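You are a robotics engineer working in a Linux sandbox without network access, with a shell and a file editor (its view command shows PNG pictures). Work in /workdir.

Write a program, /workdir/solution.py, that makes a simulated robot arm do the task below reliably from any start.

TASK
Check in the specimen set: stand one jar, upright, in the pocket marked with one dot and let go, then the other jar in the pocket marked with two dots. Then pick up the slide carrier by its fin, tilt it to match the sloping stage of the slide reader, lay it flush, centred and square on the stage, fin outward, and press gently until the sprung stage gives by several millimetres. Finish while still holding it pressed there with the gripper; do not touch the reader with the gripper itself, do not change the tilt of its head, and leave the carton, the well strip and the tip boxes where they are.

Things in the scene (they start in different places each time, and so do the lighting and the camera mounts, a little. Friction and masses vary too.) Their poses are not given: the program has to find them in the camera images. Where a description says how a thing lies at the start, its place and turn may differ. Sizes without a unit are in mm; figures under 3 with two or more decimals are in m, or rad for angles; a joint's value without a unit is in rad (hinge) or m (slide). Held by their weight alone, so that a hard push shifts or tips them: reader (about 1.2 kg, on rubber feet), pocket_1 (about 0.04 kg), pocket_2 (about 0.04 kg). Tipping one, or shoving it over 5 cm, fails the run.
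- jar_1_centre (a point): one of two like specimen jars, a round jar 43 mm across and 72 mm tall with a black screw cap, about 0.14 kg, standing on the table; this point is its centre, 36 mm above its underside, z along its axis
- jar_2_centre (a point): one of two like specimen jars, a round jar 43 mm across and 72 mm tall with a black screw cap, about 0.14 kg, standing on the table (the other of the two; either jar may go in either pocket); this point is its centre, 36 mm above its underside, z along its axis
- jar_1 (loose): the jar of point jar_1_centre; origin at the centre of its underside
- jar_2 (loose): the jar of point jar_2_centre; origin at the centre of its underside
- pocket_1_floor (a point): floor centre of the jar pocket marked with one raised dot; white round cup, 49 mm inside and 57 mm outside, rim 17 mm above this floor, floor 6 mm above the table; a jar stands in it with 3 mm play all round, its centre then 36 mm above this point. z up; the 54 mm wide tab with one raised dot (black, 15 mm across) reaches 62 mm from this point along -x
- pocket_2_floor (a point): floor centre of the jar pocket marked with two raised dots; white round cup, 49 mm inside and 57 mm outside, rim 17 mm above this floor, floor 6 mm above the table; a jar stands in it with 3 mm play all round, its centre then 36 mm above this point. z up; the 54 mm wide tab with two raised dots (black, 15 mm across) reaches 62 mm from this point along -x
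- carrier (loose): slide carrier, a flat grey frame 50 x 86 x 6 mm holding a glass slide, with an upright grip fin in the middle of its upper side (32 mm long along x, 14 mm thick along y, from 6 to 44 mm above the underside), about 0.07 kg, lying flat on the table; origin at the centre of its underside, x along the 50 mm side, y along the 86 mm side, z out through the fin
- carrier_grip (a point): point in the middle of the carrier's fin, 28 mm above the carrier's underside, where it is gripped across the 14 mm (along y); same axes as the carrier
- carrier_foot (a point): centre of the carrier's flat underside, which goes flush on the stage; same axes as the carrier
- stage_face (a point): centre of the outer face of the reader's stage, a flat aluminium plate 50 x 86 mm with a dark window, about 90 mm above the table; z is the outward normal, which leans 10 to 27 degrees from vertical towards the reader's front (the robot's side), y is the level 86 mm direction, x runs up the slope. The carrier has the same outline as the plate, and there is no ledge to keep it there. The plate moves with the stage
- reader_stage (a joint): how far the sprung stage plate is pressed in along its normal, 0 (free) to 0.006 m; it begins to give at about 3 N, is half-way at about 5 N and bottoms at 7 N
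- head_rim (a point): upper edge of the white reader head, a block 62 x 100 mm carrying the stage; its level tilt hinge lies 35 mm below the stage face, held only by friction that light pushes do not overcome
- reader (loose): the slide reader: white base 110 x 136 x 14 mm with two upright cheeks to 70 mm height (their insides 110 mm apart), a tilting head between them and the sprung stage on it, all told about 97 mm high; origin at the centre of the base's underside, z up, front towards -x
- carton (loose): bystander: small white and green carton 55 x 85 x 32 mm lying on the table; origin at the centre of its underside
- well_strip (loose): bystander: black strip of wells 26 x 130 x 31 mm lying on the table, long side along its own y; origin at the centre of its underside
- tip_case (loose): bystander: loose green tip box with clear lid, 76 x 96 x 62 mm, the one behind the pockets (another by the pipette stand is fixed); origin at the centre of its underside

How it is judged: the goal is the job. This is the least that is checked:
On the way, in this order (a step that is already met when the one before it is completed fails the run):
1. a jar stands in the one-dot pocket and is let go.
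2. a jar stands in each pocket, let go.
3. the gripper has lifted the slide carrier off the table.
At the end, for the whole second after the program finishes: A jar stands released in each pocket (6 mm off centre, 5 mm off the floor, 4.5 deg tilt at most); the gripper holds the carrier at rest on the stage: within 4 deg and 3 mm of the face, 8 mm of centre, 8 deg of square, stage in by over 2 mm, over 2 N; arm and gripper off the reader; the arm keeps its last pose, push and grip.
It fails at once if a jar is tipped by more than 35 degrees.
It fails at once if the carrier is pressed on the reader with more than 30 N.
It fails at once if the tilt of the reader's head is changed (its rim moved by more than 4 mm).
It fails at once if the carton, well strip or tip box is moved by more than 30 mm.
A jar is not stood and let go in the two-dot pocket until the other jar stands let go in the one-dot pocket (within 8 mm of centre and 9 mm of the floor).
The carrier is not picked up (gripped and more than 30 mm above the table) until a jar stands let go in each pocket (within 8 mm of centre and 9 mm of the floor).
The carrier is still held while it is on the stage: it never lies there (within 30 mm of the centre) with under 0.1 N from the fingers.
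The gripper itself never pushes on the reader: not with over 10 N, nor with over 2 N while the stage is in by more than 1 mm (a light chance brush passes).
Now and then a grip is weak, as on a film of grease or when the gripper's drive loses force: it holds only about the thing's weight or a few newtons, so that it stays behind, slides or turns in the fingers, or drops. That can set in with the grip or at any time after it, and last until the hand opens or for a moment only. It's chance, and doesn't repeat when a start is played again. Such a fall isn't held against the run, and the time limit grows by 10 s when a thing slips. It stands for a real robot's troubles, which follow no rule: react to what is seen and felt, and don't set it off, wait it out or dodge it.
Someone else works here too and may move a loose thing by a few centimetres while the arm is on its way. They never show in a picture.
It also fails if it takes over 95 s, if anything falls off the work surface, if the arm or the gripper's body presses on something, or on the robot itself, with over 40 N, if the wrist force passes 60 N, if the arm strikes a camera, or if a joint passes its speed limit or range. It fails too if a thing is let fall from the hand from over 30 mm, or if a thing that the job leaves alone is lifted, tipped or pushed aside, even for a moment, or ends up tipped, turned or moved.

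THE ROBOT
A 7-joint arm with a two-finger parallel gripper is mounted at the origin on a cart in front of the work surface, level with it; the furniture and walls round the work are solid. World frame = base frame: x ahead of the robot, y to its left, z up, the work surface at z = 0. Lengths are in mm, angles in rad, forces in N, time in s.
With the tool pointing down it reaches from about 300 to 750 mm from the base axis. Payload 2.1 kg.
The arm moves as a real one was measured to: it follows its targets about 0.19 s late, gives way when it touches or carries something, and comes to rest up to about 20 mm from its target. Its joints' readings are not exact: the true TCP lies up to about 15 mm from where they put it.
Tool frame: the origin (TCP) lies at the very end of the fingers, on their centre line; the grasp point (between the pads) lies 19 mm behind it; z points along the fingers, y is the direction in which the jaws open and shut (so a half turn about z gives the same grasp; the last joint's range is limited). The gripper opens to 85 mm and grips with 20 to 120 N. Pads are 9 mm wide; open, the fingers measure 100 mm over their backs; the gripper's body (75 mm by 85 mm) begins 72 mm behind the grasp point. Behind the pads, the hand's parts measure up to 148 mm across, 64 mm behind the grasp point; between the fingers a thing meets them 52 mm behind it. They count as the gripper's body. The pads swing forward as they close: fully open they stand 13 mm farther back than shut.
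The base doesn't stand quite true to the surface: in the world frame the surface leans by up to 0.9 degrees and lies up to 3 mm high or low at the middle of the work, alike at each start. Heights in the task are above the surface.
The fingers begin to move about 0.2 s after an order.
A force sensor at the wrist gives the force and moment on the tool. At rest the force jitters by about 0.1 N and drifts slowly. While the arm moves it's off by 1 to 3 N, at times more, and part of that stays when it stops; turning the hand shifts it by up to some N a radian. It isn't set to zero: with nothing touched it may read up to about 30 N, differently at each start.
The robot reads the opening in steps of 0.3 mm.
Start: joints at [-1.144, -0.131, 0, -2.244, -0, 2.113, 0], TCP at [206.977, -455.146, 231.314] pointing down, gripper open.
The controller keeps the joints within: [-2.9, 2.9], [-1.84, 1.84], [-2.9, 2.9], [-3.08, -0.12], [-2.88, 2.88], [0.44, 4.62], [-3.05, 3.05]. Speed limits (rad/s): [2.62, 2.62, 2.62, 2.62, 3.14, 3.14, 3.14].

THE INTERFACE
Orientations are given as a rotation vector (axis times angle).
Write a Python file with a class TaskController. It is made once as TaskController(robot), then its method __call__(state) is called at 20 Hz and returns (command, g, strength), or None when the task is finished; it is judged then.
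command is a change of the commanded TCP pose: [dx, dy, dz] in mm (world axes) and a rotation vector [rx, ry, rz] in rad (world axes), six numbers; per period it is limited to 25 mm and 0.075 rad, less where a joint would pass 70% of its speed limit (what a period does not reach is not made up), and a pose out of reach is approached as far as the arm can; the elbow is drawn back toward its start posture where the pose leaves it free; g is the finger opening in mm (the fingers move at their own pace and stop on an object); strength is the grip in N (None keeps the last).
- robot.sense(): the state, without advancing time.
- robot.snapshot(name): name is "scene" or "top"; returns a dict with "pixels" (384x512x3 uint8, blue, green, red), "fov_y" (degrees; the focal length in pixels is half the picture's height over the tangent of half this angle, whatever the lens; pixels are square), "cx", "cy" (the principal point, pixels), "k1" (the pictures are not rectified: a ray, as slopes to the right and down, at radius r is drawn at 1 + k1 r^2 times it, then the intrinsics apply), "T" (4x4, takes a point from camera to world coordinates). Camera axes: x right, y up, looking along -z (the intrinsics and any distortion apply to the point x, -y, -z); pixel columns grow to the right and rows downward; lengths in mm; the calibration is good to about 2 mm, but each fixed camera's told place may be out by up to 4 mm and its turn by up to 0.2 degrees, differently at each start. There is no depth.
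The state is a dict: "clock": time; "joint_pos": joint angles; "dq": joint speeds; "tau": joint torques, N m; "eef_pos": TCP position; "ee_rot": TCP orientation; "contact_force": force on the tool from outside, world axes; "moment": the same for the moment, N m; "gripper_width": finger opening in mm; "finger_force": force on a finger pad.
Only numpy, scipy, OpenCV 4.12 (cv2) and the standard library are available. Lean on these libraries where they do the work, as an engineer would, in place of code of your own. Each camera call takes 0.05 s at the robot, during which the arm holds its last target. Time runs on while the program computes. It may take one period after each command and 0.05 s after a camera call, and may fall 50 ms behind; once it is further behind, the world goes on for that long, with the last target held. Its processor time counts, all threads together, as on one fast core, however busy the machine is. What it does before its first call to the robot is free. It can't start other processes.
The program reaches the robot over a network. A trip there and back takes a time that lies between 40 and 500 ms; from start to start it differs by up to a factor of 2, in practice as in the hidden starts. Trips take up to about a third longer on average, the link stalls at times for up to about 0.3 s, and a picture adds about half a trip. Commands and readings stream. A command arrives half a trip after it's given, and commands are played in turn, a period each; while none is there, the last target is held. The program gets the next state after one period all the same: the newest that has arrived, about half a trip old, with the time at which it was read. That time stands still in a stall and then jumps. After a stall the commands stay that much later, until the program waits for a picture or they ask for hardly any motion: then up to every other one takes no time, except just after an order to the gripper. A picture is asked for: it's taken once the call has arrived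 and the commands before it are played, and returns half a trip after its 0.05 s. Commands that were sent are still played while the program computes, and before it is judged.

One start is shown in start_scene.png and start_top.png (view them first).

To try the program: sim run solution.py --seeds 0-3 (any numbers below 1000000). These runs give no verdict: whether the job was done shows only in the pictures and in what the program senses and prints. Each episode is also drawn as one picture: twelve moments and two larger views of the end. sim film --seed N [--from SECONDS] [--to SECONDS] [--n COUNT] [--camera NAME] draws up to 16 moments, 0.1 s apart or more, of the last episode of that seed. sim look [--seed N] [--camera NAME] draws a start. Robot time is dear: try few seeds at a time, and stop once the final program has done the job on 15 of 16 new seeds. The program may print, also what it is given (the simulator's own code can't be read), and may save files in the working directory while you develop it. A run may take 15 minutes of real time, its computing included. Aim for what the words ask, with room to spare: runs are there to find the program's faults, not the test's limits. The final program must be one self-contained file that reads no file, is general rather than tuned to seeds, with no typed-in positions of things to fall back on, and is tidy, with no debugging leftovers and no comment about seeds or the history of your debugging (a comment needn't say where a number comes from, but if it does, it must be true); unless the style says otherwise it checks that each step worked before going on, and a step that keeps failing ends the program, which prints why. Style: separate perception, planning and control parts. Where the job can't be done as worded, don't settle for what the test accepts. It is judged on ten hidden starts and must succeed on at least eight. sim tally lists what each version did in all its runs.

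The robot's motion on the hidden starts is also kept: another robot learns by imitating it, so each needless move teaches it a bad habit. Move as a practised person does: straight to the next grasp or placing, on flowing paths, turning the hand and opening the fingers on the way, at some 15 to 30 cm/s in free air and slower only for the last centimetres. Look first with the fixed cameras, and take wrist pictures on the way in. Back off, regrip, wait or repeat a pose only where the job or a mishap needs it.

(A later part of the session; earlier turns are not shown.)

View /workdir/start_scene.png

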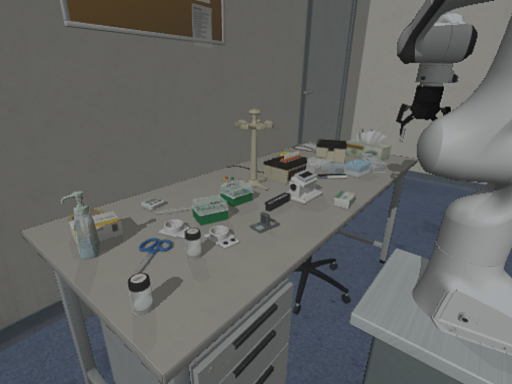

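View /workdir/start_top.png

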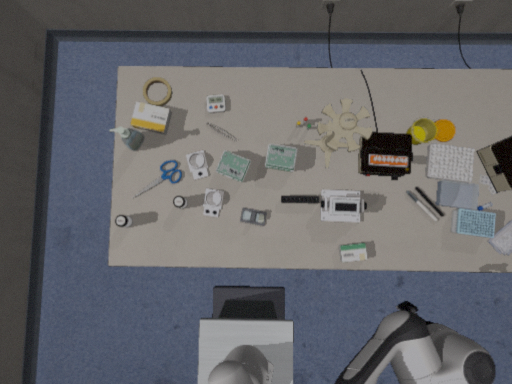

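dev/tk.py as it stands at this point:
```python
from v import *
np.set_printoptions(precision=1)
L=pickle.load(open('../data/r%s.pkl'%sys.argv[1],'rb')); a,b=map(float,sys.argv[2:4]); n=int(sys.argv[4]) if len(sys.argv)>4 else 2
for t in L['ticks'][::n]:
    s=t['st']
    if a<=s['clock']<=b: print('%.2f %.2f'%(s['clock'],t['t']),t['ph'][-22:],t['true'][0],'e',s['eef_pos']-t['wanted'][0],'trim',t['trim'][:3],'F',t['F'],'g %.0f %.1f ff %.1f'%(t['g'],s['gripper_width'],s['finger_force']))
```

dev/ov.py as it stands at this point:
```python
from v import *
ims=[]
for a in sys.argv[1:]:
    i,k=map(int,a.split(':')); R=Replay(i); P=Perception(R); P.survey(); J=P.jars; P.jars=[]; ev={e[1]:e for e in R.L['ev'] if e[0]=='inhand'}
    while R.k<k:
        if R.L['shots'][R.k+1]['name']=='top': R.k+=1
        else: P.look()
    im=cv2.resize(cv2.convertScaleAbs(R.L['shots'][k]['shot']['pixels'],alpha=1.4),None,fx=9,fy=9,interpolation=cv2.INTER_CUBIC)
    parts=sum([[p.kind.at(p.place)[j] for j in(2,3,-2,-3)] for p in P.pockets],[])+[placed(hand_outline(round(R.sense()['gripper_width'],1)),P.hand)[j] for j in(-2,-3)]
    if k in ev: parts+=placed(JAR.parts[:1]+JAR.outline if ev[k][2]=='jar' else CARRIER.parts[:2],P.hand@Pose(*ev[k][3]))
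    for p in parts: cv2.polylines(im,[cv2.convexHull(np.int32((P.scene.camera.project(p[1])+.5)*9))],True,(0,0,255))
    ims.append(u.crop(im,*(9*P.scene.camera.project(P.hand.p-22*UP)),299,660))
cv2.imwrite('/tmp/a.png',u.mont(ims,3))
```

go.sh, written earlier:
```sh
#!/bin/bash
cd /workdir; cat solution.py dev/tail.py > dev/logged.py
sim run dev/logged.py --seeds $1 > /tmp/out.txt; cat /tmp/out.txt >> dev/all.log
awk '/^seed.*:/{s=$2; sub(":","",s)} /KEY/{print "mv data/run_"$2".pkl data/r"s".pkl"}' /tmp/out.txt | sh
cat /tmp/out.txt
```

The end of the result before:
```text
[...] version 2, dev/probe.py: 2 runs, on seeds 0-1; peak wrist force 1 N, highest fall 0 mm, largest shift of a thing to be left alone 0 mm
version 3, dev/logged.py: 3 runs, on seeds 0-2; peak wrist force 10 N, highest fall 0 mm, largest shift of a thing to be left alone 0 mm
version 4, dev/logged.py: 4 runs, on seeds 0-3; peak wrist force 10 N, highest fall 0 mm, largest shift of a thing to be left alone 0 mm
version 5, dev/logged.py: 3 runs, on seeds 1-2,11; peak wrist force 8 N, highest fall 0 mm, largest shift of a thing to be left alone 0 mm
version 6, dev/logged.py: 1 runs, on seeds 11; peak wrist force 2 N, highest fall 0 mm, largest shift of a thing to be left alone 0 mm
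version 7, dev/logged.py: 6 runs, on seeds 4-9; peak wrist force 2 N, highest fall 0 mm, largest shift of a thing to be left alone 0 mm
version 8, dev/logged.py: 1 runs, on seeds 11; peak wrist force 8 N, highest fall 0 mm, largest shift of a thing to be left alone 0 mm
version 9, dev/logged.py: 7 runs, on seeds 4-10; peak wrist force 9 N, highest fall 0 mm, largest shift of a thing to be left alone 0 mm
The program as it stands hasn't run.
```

```bash
cd /workdir/dev; export OMP_NUM_THREADS=1 OPENBLAS_NUM_THREADS=1
python tk.py 5 6.35 7.1 1;python tk.py 5 20.2 21.3 1; python tk.py 7 7.6 8.2 1; python tk.py 2 15.1 15.5 1; python ov.py 5:3 5:4 5:6 4:3 7:3 9:3
```

View /tmp/a.png

```text
6.39 6.39 pick/grip [403.8 355.7  34.9] e [ 0.8  0.6 -0.1] trim [-0.4  2.  -0.6] F [-0.6 -1.1 -0.5] g 0 66.5 ff 0.0
6.44 6.44 pick/grip [403.7 355.7  34.8] e [ 0.7  0.7 -0.2] trim [-0.4  2.  -0.6] F [-0.5 -1.  -0.6] g 0 59.7 ff 0.0
6.49 6.49 pick/grip [403.7 355.8  34.6] e [ 0.7  0.7 -0.4] trim [-0.5  1.9 -0.5] F [-0.4 -1.  -0.6] g 0 52.2 ff 0.0
6.54 6.54 pick/grip [403.6 355.9  34.5] e [ 0.6  0.8 -0.5] trim [-0.5  1.8 -0.5] F [-0.6 -1.5 -0.1] g 0 44.7 ff 0.6
6.59 6.59 and_jar/approach/carry [404.1 356.2  35.1] e [ 1.   1.1 -0. ] trim [-0.6  1.8 -0.5] F [0.2 0.  0.4] g 0 38.5 ff 52.3
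6.64 6.64 and_jar/approach/carry [404.3 356.2  36. ] e [1.3 1.1 0.4] trim [-0.7  1.7 -0.6] F [ 0.6  0.4 -0.4] g 0 38.5 ff 52.0
6.69 6.69 and_jar/approach/carry [404.1 356.   36.1] e [ 1.1  0.9 -0.8] trim [-0.8  1.6 -0.7] F [ 0.3  0.  -0.6] g 0 38.5 ff 52.0
6.74 6.74 and_jar/approach/carry [403.7 355.7  35.7] e [ 0.6  0.7 -3.7] trim [-0.8  1.6 -0.7] F [ 0.  -0.2 -0.7] g 0 38.5 ff 52.0
6.79 6.79 and_jar/approach/carry [403.6 355.7  35.5] e [ 0.4  0.7 -7.9] trim [-0.8  1.5 -0.8] F [ 0.1 -0.5  0.5] g 0 37.5 ff 49.7
6.84 6.84 and_jar/approach/carry [403.9 355.7  35.8] e [  0.7   0.8 -13. ] trim [-0.9  1.5 -0.8] F [ 0.3 -0.4  0.4] g 0 37.5 ff 49.9
6.89 6.89 and_jar/approach/carry [403.9 355.8  36.1] e [  0.6   1.1 -19.8] trim [-1.   1.4 -0.8] F [ 0.1 -0.1 -1.2] g 0 37.5 ff 50.0
6.94 6.94 and_jar/approach/carry [404.1 356.   36.7] e [  0.6   1.4 -27.4] trim [-1.   1.4 -0.8] F [ 0.   0.2 -1.6] g 0 37.5 ff 50.0
6.98 6.99 and_jar/approach/carry [404.3 356.1  37.8] e [  0.6   1.8 -35.3] trim [-1.1  1.3 -0.8] F [-0.   0.3 -2. ] g 0 37.5 ff 50.0
7.04 7.04 and_jar/approach/carry [404.3 356.2  40.8] e [  0.5   2.1 -41.7] trim [-1.2  1.2 -0.8] F [ 0.1  0.3 -2.2] g 0 37.5 ff 50.0
7.08 7.09 and_jar/approach/carry [404.3 356.   44.2] e [  0.3   2.4 -47.5] trim [-1.3  1.2 -0.8] F [-0.1  0.1 -2.4] g 0 37.5 ff 50.0
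20.23 20.23 stand_jar/touch_down [535.1 144.1  70.3] e [-0.1 -0.7 12.2] trim [ 0.4  1.4 -0.5] F [-0.4 -0.1 -0.2] g 0 38.5 ff 51.3
20.27 20.28 stand_jar/touch_down [535.3 144.   68. ] e [ 0.2 -0.8 12. ] trim [ 0.4  1.4 -0.5] F [-0.6  0.1 -0.4] g 0 38.5 ff 51.3
20.32 20.33 stand_jar/touch_down [535.5 144.   65.6] e [ 0.4 -0.8 11.9] trim [ 0.4  1.4 -0.5] F [-0.3  0.  -0.3] g 0 38.5 ff 51.3
20.37 20.38 stand_jar/touch_down [535.6 144.2  63.7] e [ 0.4 -0.6 12.2] trim [ 0.4  1.4 -0.5] F [-0.3 -0.  -0.2] g 0 38.5 ff 51.3
20.42 20.43 stand_jar/touch_down [535.7 144.4  61.4] e [ 0.5 -0.4 12.2] trim [ 0.4  1.4 -0.5] F [-0.4 -0.  -0.4] g 0 38.5 ff 51.3
20.48 20.48 stand_jar/touch_down [535.5 144.7  58.7] e [ 0.4 -0.  11.8] trim [ 0.4  1.4 -0.5] F [-1.3  0.7  0.6] g 0 38.5 ff 13.6
20.52 20.53 stand_jar/touch_down [535.6 145.   56.6] e [ 0.5  0.3 11.8] trim [ 0.3  1.3 -0.5] F [-1.1  0.8  1. ] g 0 35.8 ff 54.8
20.57 20.58 stand_jar/touch_down [535.7 145.1  54.8] e [ 0.5  0.3 11.7] trim [ 0.3  1.3 -0.5] F [-0.1  0.2  0.3] g 0 35.8 ff 54.8
20.62 20.63 stand_jar/touch_down [535.7 145.2  52.3] e [ 0.5  0.4 10.6] trim [ 0.3  1.2 -0.5] F [-0.3  0.2 -0. ] g 0 35.8 ff 54.8
20.67 20.68 stand_jar/touch_down [535.7 145.2  50.4] e [0.5 0.4 9.8] trim [ 0.3  1.2 -0.5] F [-0.6 -0.1 -0.3] g 0 35.8 ff 54.8
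20.73 20.73 stand_jar/touch_down [535.7 145.2  47.9] e [0.5 0.5 8.2] trim [ 0.3  1.1 -0.5] F [-0.6 -0.6 -0.1] g 0 35.8 ff 54.8
20.77 20.78 stand_jar/touch_down [535.7 145.3  46.1] e [0.5 0.6 7.1] trim [ 0.2  1.1 -0.5] F [-0.4 -0.5 -0.3] g 0 35.8 ff 54.8
20.82 20.83 stand_jar/touch_down [536.5 145.5  45.3] e [1.3 0.9 7. ] trim [ 0.2  1.  -0.5] F [-0.8 -0.3  1.8] g 0 35.8 ff 55.5
20.88 20.88 stand_jar/release [536.8 145.7  45.4] e [1.6 1.  7.1] trim [ 0.2  1.  -0.5] F [-1.4 -0.4  4.1] g 68 35.8 ff 55.6
20.93 20.93 stand_jar/release [536.8 145.6  45.4] e [1.6 1.  7.1] trim [ 0.2  1.  -0.5] F [-1.5 -0.3  4. ] g 68 35.8 ff 55.5
20.98 20.98 stand_jar/release [536.9 145.7  45.4] e [1.7 1.  7.1] trim [ 0.2  1.  -0.5] F [-1.6 -0.2  4.2] g 68 35.8 ff 55.6
21.02 21.03 stand_jar/release [536.9 145.6  45.4] e [1.7 1.  7.1] trim [ 0.2  1.  -0.5] F [-1.7 -0.2  4.5] g 68 35.8 ff 55.6
21.07 21.08 stand_jar/release [536.8 145.7  45.4] e [1.6 1.  7. ] trim [ 0.2  1.  -0.5] F [-1.7 -0.2  5. ] g 68 35.8 ff 55.8
21.12 21.13 stand_jar/release [536.8 145.6  45.4] e [1.6 1.  7. ] trim [ 0.2  1.  -0.5] F [-1.8 -0.2  5.5] g 68 35.8 ff 55.8
21.18 21.18 stand_jar/release [536.8 145.6  45.3] e [1.6 1.  7. ] trim [ 0.2  1.  -0.5] F [-1.7 -0.1  6. ] g 68 35.8 ff 55.9
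21.23 21.23 stand_jar/release [536.8 145.6  45.3] e [1.6 1.  6.9] trim [ 0.2  1.  -0.5] F [-0.8  0.   4.2] g 68 37.2 ff 24.8
21.27 21.28 pick/approach/reach [536.5 145.5  44.6] e [1.3 0.9 6.2] trim [ 0.1  1.  -0.9] F [ 1.5  0.3 -1.9] g 68 43.0 ff 0.0
7.61 7.61 /check_place/look/wait [541.2 204.3  84.2] e [-2.8  1.2  1.5] trim [-1.   1.6 -2. ] F [ 1.4 -0.3 -1.1] g 0 38.5 ff 53.1
7.66 7.66 /check_place/look/wait [541.7 204.1  82.7] e [-2.4  1.  -0.1] trim [-1.   1.6 -2. ] F [ 1.   0.  -1.4] g 0 38.5 ff 53.1
7.70 7.99 stand_jar/touch_down [541.7 204.4  81.8] e [-2.7  1.1 -0.3] trim [-0.8  1.5 -1.9] F [ 0.1  0.2 -0.3] g 0 38.5 ff 49.4
8.04 8.04 stand_jar/touch_down [541.7 204.4  81.8] e [-2.4  1.3  0.9] trim [-0.7  1.4 -1.9] F [0. 0. 0.] g 0 39.2 ff 34.1
8.08 8.09 stand_jar/touch_down [541.7 204.4  81.8] e [-2.4  1.2  2.7] trim [-0.5  1.3 -1.8] F [ 0.  0. -0.] g 0 39.2 ff 34.1
8.13 8.14 stand_jar/touch_down [541.7 204.4  81.8] e [-2.5  1.2  4.9] trim [-0.3  1.2 -1.7] F [0. 0. 0.] g 0 39.2 ff 34.1
8.18 8.19 stand_jar/touch_down [541.7 204.4  81.8] e [-2.4  1.1  7.2] trim [-0.1  1.1 -1.7] F [-0.  -0.  -0.1] g 0 39.2 ff 34.1
15.14 15.14 and_jar/approach/carry [527.2 264.5  35. ] e [  0.    0.4 -20.6] trim [-0.7  0.7 -0.6] F [-0.4  0.4 -1.2] g 0 38.9 ff 53.1
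15.18 15.19 and_jar/approach/carry [527.4 264.7  35.7] e [ -0.2   1.8 -27.4] trim [-0.7  0.7 -0.6] F [-0.3  0.5 -1.3] g 0 38.9 ff 53.1
15.24 15.24 and_jar/approach/carry [527.6 264.8  37.7] e [ -0.9   4.3 -32.7] trim [-0.7  0.7 -0.6] F [-0.3  0.5 -1.7] g 0 38.9 ff 53.1
15.29 15.29 and_jar/approach/carry [527.6 264.7  41. ] e [ -2.2   8.3 -35.9] trim [-0.8  0.7 -0.6] F [-0.2  0.3 -1.9] g 0 38.9 ff 51.9
15.33 15.34 and_jar/approach/carry [527.5 264.7  45.1] e [ -4.3  14.4 -36.9] trim [-0.8  0.7 -0.6] F [-0.3  0.5 -1.7] g 0 39.9 ff 26.9
15.39 15.39 and_jar/approach/carry [527.7 264.4  52.7] e [ -6.6  22.2 -32.7] trim [-0.8  0.7 -0.6] F [-0.6  0.3 -1.5] g 0 38.5 ff 58.6
15.43 15.44 and_jar/approach/carry [528.1 263.9  59.2] e [ -9.5  31.7 -28.2] trim [-0.8  0.7 -0.6] F [-0.5  0.4 -1.2] g 0 38.5 ff 58.4
15.48 15.49 and_jar/approach/carry [529.1 262.3  67.4] e [-12.1  41.5 -20.9] trim [-0.8  0.7 -0.6] F [-0.5  0.8 -0.5] g 0 38.5 ff 58.4
```

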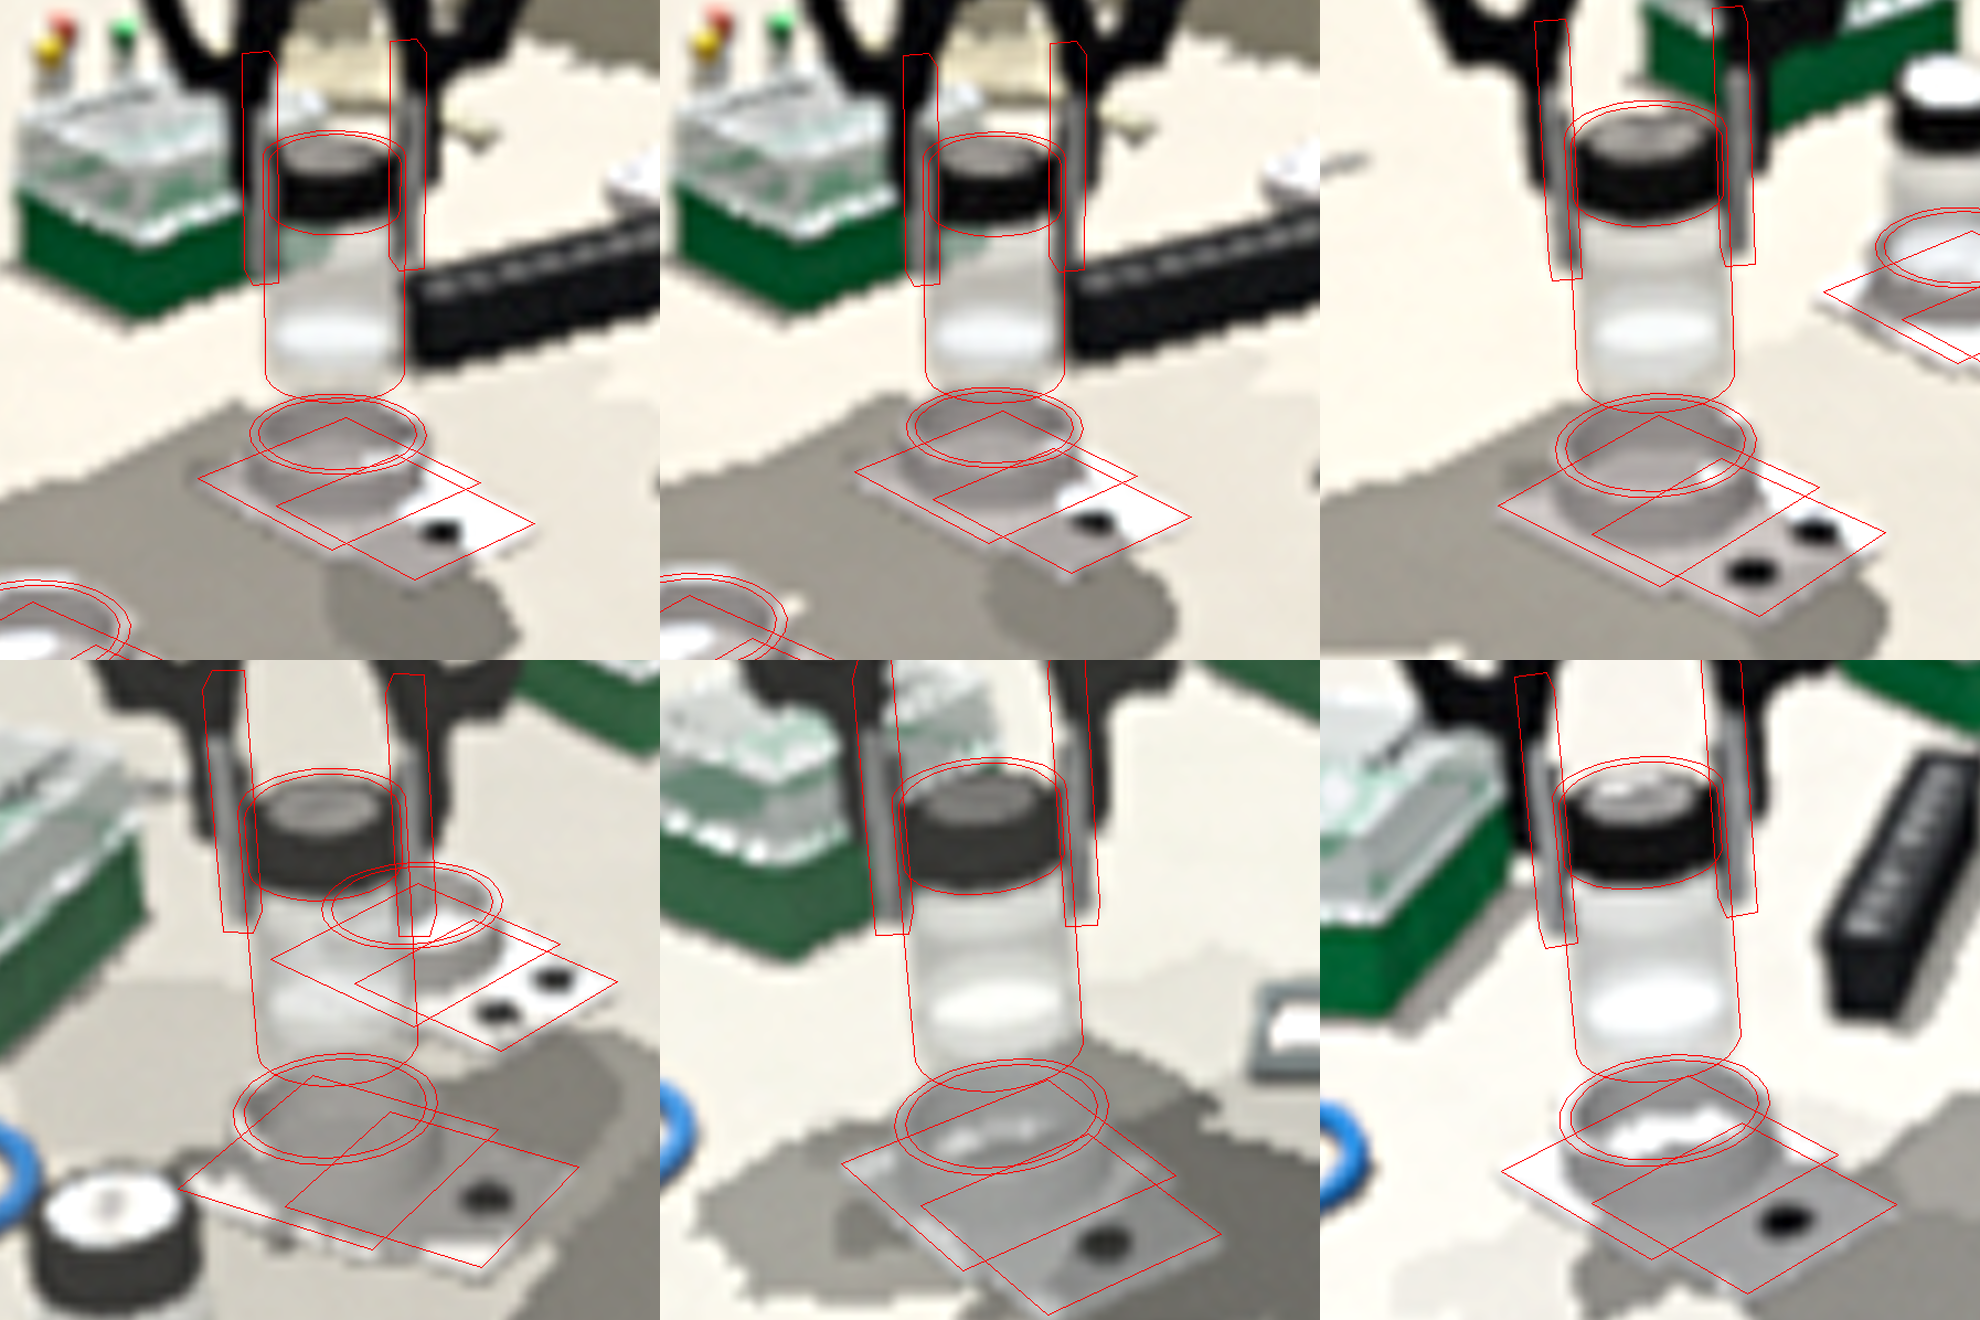

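```bash
cd /workdir/dev; export OMP_NUM_THREADS=1 OPENBLAS_NUM_THREADS=1
cat > emu0.py <<'E'

_E=dict(done=set(),left=0,fake=0,low=False)
def _scn():
    j=_J[0]
    if j is None: return None
    k=len(j.seen.filled); key='%.3f'%_L['shots'][0]['shot']['T'][0][3]
    return None if k in _E['done'] or key not in EMU else EMU[key][k]
def _done(): _say('EMULATE',_scn()); _E['done'].add(len(_J[0].seen.filled))
_og=Planner.grasp
def _gr(s,th,hand,hov):
    p=_og(s,th,hand,hov); c=_scn()
    if hov and c and c[0]=='slid':
        _E['true']=Pose(-15*UP-c[1]*UP,turn((0,np.radians(c[2]),0)))@Pose(15*UP,np.eye(3)); return p@_E['true']
    return p
Planner.grasp=_gr
_oi=Load.__init__
def _li(s,*a):
    _oi(s,*a); c=_scn()
    if c and c[0]=='slid': s.slipped_to=Pose(GRASPS[s.kind].height*UP,FLIP); _say('truth',(_E['true'].inverse()@s.slipped_to).p-s.slipped_to.p); _done()
Load.__init__=_li
_oj=Planner.jar_in_pocket
def _jp(s,*a):
    c=_scn(); p=_oj(s,*a)
    return p.shifted(np.r_[c[1:],0]) if c and c[0]=='off' else p
Planner.jar_in_pocket=_jp
_TC2=TaskController
class TaskController(_TC2):
    def __call__(s,st):
        st=dict(st); c=_scn(); ph=_L['ticks'][-1]['ph'] if _L['ticks'] else ''
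        n=next((i for i,t in enumerate(_L['ticks'][::-1]) if c and c[0] in('open','low') and c[1] not in t['ph']),0)
        if c and c[0]=='open' and n>c[2]: _E.update(left=c[3],fake=c[3]+10,w=st['gripper_width']); _done()
        if c and c[0]=='low' and n>c[2]: _E['low']=True; _done()
        if _E['fake']>0:
            _E['fake']-=1
            if st['gripper_width']>_E['w']-1: st.update(gripper_width=_E['w'],finger_force=50.)
        if _E['low']: st['finger_force']=min(9.,st['finger_force'])
        r=super().__call__(st)
        if r and r[1]>0: _E['low']=False
        if r and _E['left']>0: _E['left']-=1; r=(r[0],_E['w']+6,r[2])
        return r
E
cat > mkemu.py <<'E'
import pickle,sys
S={12:[('open','carry',0,10),('open','carry',18,5),('open','carry',0,10)],
13:[('low','carry',5),('slid',12,0),('slid',2,12)],
14:[('off',-4,4),('open','touch_down',1,5),('open','carry',8,4)],
15:[('slid',0,8),None,('slid',10,0)]}
S.update(eval(sys.argv[1]) if len(sys.argv)>1 else {})
E={'%.3f'%pickle.load(open('../data/s%d.pkl'%i,'rb'))['top']['T'][0][3]:v for i,v in S.items()}
open('emu.py','w').write('\nEMU=%r\n'%E+open('emu0.py').read())
E
python mkemu.py; cat ../solution.py tail.py emu.py > /tmp/lg.py
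cat > smoke.py <<'E'
import sys,pickle,os; sys.path.insert(0,'/tmp'); import lg
L=pickle.load(open('../data/r4.pkl','rb'))
class R:
    k=-1; st=L['ticks'][0]['st']
    def snapshot(s,n): s.k+=1; return L['shots'][min(s.k,len(L['shots'])-1) if n=='scene' else 0]['shot']
    def sense(s): return s.st
r=R(); c=lg.TaskController(r)
if hasattr(lg,'EMU'): lg.EMU['%.3f'%L['shots'][0]['shot']['T'][0][3]]=[('open','carry',0,10)]*3
for t in L['ticks'][:170]:
    r.st=t['st']
    if c(r.st) is None: break
E
python smoke.py && ./go.sh 12-15 dev/emu.py | grep -v -E "close_in 0.[01]|drawn|KEY| hand \["
```

```text
  4.0 hand [ -7.  -11.5   7.7] [0.3 0.2 0.1] v [  8.5  95.5 -47.1] cpu 0.08
  5.5   close_in 0.04s [0.5 1.2 3.3] [-0.   0.1 -0.1]
  6.0   grip True 0.55s w 38.5 ff 51.3 [0.7 0.5 0.3]
  6.1 EMULATE ('open', 'carry', 0, 10)
  7.7 hand [0.6 0.5 1.2] [0.  0.  0.2] v [ -4.9   0.9 -15.6] cpu 0.03
  7.7   inhand [ 1.6  0.  36.5] same  cpu 0.00
  9.2   touch 1.56s True [0.2 0.7 0.4] F [-0.9 -0.4  3.4]
seed 12: ran (32.26 s, 1.0 s of it while the program computed)
  peaks (forces smoothed over 0.04 s; joint_speed as a share of its limit): {'wrist_N': 6.19, 'joint_speed': 0.32}
  printed:
      6.3   grip True 0.55s w 39.2 ff 52.4 [1.2 1.  0. ]
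      6.4 EMULATE ('open', 'carry', 0, 10)
    Trying again: the load slipped from the fingers.
      8.4   again jar True [490.7 276.1] MOVED [4.7 0.5] [0.] score 0.90 view 1.00 cpu 0.01
      9.7   again jar True [489.7 276.3] d [-1.1  0.2] [0.] score 0.86 view 1.00 cpu 0.01
     11.4   grip True 0.55s w 39.2 ff 51.8 [ 0.9  0.6 -0.4]
     12.7   inhand [-0.2  0.  35.7] same  cpu 0.00
     12.7   again one-dot pocket True [537.9 204.2] d [-0.8  0.9] [-0.3] score 0.70 view 0.91 cpu 0.04
     14.4   touch 1.65s True [-0.2  0.9  0.4] F [ 0.  -0.5  2.5]
     18.2   grip True 0.55s w 38.5 ff 52.1 [0.4 0.5 0.1]
     19.1 EMULATE ('open', 'carry', 18, 5)
    Trying again: the load slipped from the fingers.
     20.8   again jar False [521.2 363.7] d [0. 0.] [0.] score 0.01 view 1.00 cpu 0.01
    Trying again: the jar is nowhere to be seen standing.
     25.0   again jar False [521.3 362.9] d [0. 0.] [0.] score 0.01 view 1.00 cpu 0.01
    Trying again: the jar is nowhere to be seen standing.
     27.0   again jar False [521.4 362.9] d [0. 0.] [0.] score 0.02 view 1.00 cpu 0.01
    Trying again: the jar is nowhere to be seen standing.
     29.0   again jar False [521.3 362.8] d [0. 0.] [0.] score 0.01 view 1.00 cpu 0.01
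    Giving up: the jar is nowhere to be seen standing.
seed 13: ran (42.75 s, 0.9 s of it while the program computed)
  peaks (forces smoothed over 0.04 s; joint_speed as a share of its limit): {'wrist_N': 6.47, 'joint_speed': 0.56}; upsets: ['jar_1 was moved 32 mm at 4.1 s']
  printed:
      4.6   again jar True [426.3 402.8] MOVED [-17.4 -26.9] [0.] score 0.92 view 1.00 cpu 0.01
      6.6   grip True 0.60s w 38.5 ff 51.4 [0.6 1.4 0.6]
      6.8 EMULATE ('low', 'carry', 5)
      7.9   close_in 0.22s [-0.9 -0.2  0.9] [ 0.   0.1 -0.1]
    Trying again: the grip lost its force.
     12.4   grip True 0.60s w 38.5 ff 51.3 [ 0.  -0.9  0.5]
     14.6   inhand [-0.2  0.  34.9] same  cpu 0.00
     16.3   touch 1.65s True [0.  0.5 1.7] F [-1.  -0.1  2.7]
     21.0   grip True 0.59s w 37.9 ff 52.6 [1.2 0.2 0.3]
     21.0 truth [ 0.  0. 12.]
     21.0 EMULATE ('slid', 12, 0)
     23.3   inhand [ 0.  0. 35.] ('SLIP', array([ 0.,  0., 13.]), 0.0)  cpu 0.00
     25.2   touch 1.90s True [1.3 0.7 0.7] F [-0.4 -0.1  2.5]
     29.3   grip True 0.59s w 12.3 ff 51.0 [0.5 0.4 0.4]
     29.3 truth [-6.   0.   1.4]
     29.3 EMULATE ('slid', 2, 12)
    Trying again: the grip lost its force.
     31.8   again carrier True [422.9 -28.7] d [2.6 0.6] [1.] score 0.84 view 1.00 cpu 0.06
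     34.9   grip True 0.59s w 12.3 ff 50.7 [-0.5  0.1  0.4]
     36.9   inhand [-0.7  0.  12.2] same  cpu 0.03
     39.6   touch 2.65s True [ 0.5 -0.5 -1.8] F [-1.3  0.2  2. ]
     40.6   press 1.05s tilt 21.7 F [-0.8 -0.2 -6.2] M [ 144.2 -445.7   -2. ] cop [-50.2  18.2   0. ] pose (array([ 1.4, -0.8, -7.2]), array([ 0. , -0.5, -0. ]))
seed 14: ran (48.04 s, 1.26 s of it while the program computed)
  peaks (forces smoothed over 0.04 s; joint_speed as a share of its limit): {'wrist_N': 15.96, 'joint_speed': 0.29}
  printed:
      6.6   grip True 0.61s w 38.5 ff 51.1 [1.1 0.8 0.2]
      9.4   inhand [ 0.9  0.  35.9] same  cpu 0.01
     10.6   touch 1.18s True [-0.5  0.6 18.4] F [-0.5 -0.9  6.1]
    Trying again: the jar came down on the pocket's rim.
     12.0   inhand [ 0.7  0.  35.8] same  cpu 0.00
     14.0   touch 1.96s True [0.7 0.  2. ] F [-0.6 -0.4  2.7]
     18.5   grip True 0.61s w 38.9 ff 51.6 [ 1.4 -0.8 -0.6]
     20.9   inhand [-0.7  0.  36.1] same  cpu 0.00
     21.3 EMULATE ('open', 'touch_down', 1, 5)
     22.1   touch 1.19s True [ 2.3  1.9 25.4] F [-0.6 -0.   3.6]
    Trying again: the jar came down on the pocket's rim.
    Trying again: the hand met something on its way.
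     23.9   inhand [-0.8  0.  36. ] ('SLIP', array([ 0.,  0., 22.]), 0.0)  cpu 0.00
     25.6   touch 1.64s True [ 0.9 -0.3  3.5] F [-0.7  0.1  2.6]
     29.9   grip True 0.60s w 12.3 ff 50.6 [ 0.3  1.1 -0.5]
     30.4 EMULATE ('open', 'carry', 8, 4)
    Trying again: the load slipped from the fingers.
     32.2   again carrier True [430.6 146.6] d [ 1.7 -0.3] [-1.6] score 0.62 view 1.00 cpu 0.07
     35.5   grip True 0.60s w 12.3 ff 51.0 [ 0.9  0.3 -0.9]
    Trying again: the grip lost its force.
     38.0   again carrier True [430.3 148.9] d [-0.3  2. ] [-0.9] score 0.70 view 1.00 cpu 0.09
     41.0   grip True 0.60s w 12.3 ff 50.7 [ 0.2 -0.1  0. ]
     43.6   inhand [-0.   0.  12.3] same  cpu 0.04
     45.4   touch 1.79s True [ 0.6 -0.7 -1.8] F [-1.8  0.3  2.7]
     46.0   press 0.65s tilt 24.8 F [-0.8 -0.1 -6.3] M [-215.5 -414.1   16.7] cop [-45.2 -40.5   0. ] pose (array([ 2.1, -1. , -6.2]), array([ 0.3, -0.4, -0.3]))
seed 15: ran (33.52 s, 0.97 s of it while the program computed)
  peaks (forces smoothed over 0.04 s; joint_speed as a share of its limit): {'wrist_N': 8.65, 'joint_speed': 0.71}
  printed:
      6.6   grip True 0.40s w 38.9 ff 51.3 [0.  0.7 0.3]
      6.6 truth [-7.   0.  -0.5]
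      6.6 EMULATE ('slid', 0, 8)
      9.5   inhand [ 0.  0. 35.] same  cpu 0.00
     10.9   touch 1.38s True [ 1.5  0.5 15.9] F [ 0.1 -1.   2.6]
    Trying again: the jar came down on the pocket's rim.
     12.3   inhand [ 0.  0. 35.] same  cpu 0.00
     13.9   touch 1.57s True [0.6 0.1 6.7] F [-1.6  0.3  6.2]
     18.1   grip True 0.55s w 38.9 ff 48.0 [ 0.6  1.7 -4.6]
     19.6   inhand [-0.5  0.  34.1] same  cpu 0.00
     21.4   touch 1.73s True [1.7 0.6 1.1] F [-0.4 -0.5  2.7]
     25.4   grip True 0.60s w 11.6 ff 50.7 [-0.2  0.6 -3.1]
     25.4 truth [ 0.  0. 10.]
     25.4 EMULATE ('slid', 10, 0)
     28.4   inhand [ 0.  0. 12.] ('SLIP', array([ 3.5,  0. , 10.3]), 7.5)  cpu 0.02
     30.3   touch 1.95s True [-0.9 -1.4  0.9] F [-1.2  0.5  2.8]
     31.6   press 1.25s tilt 24.5 F [-1.3 -0.8 -5.7] M [  96.  -123.9   26.6] cop [ 18.  -13.5   0. ] pose (array([ 0.3, -2.1, -2.8]), array([-0.2, -0.2,  0.1]))
4 run
```

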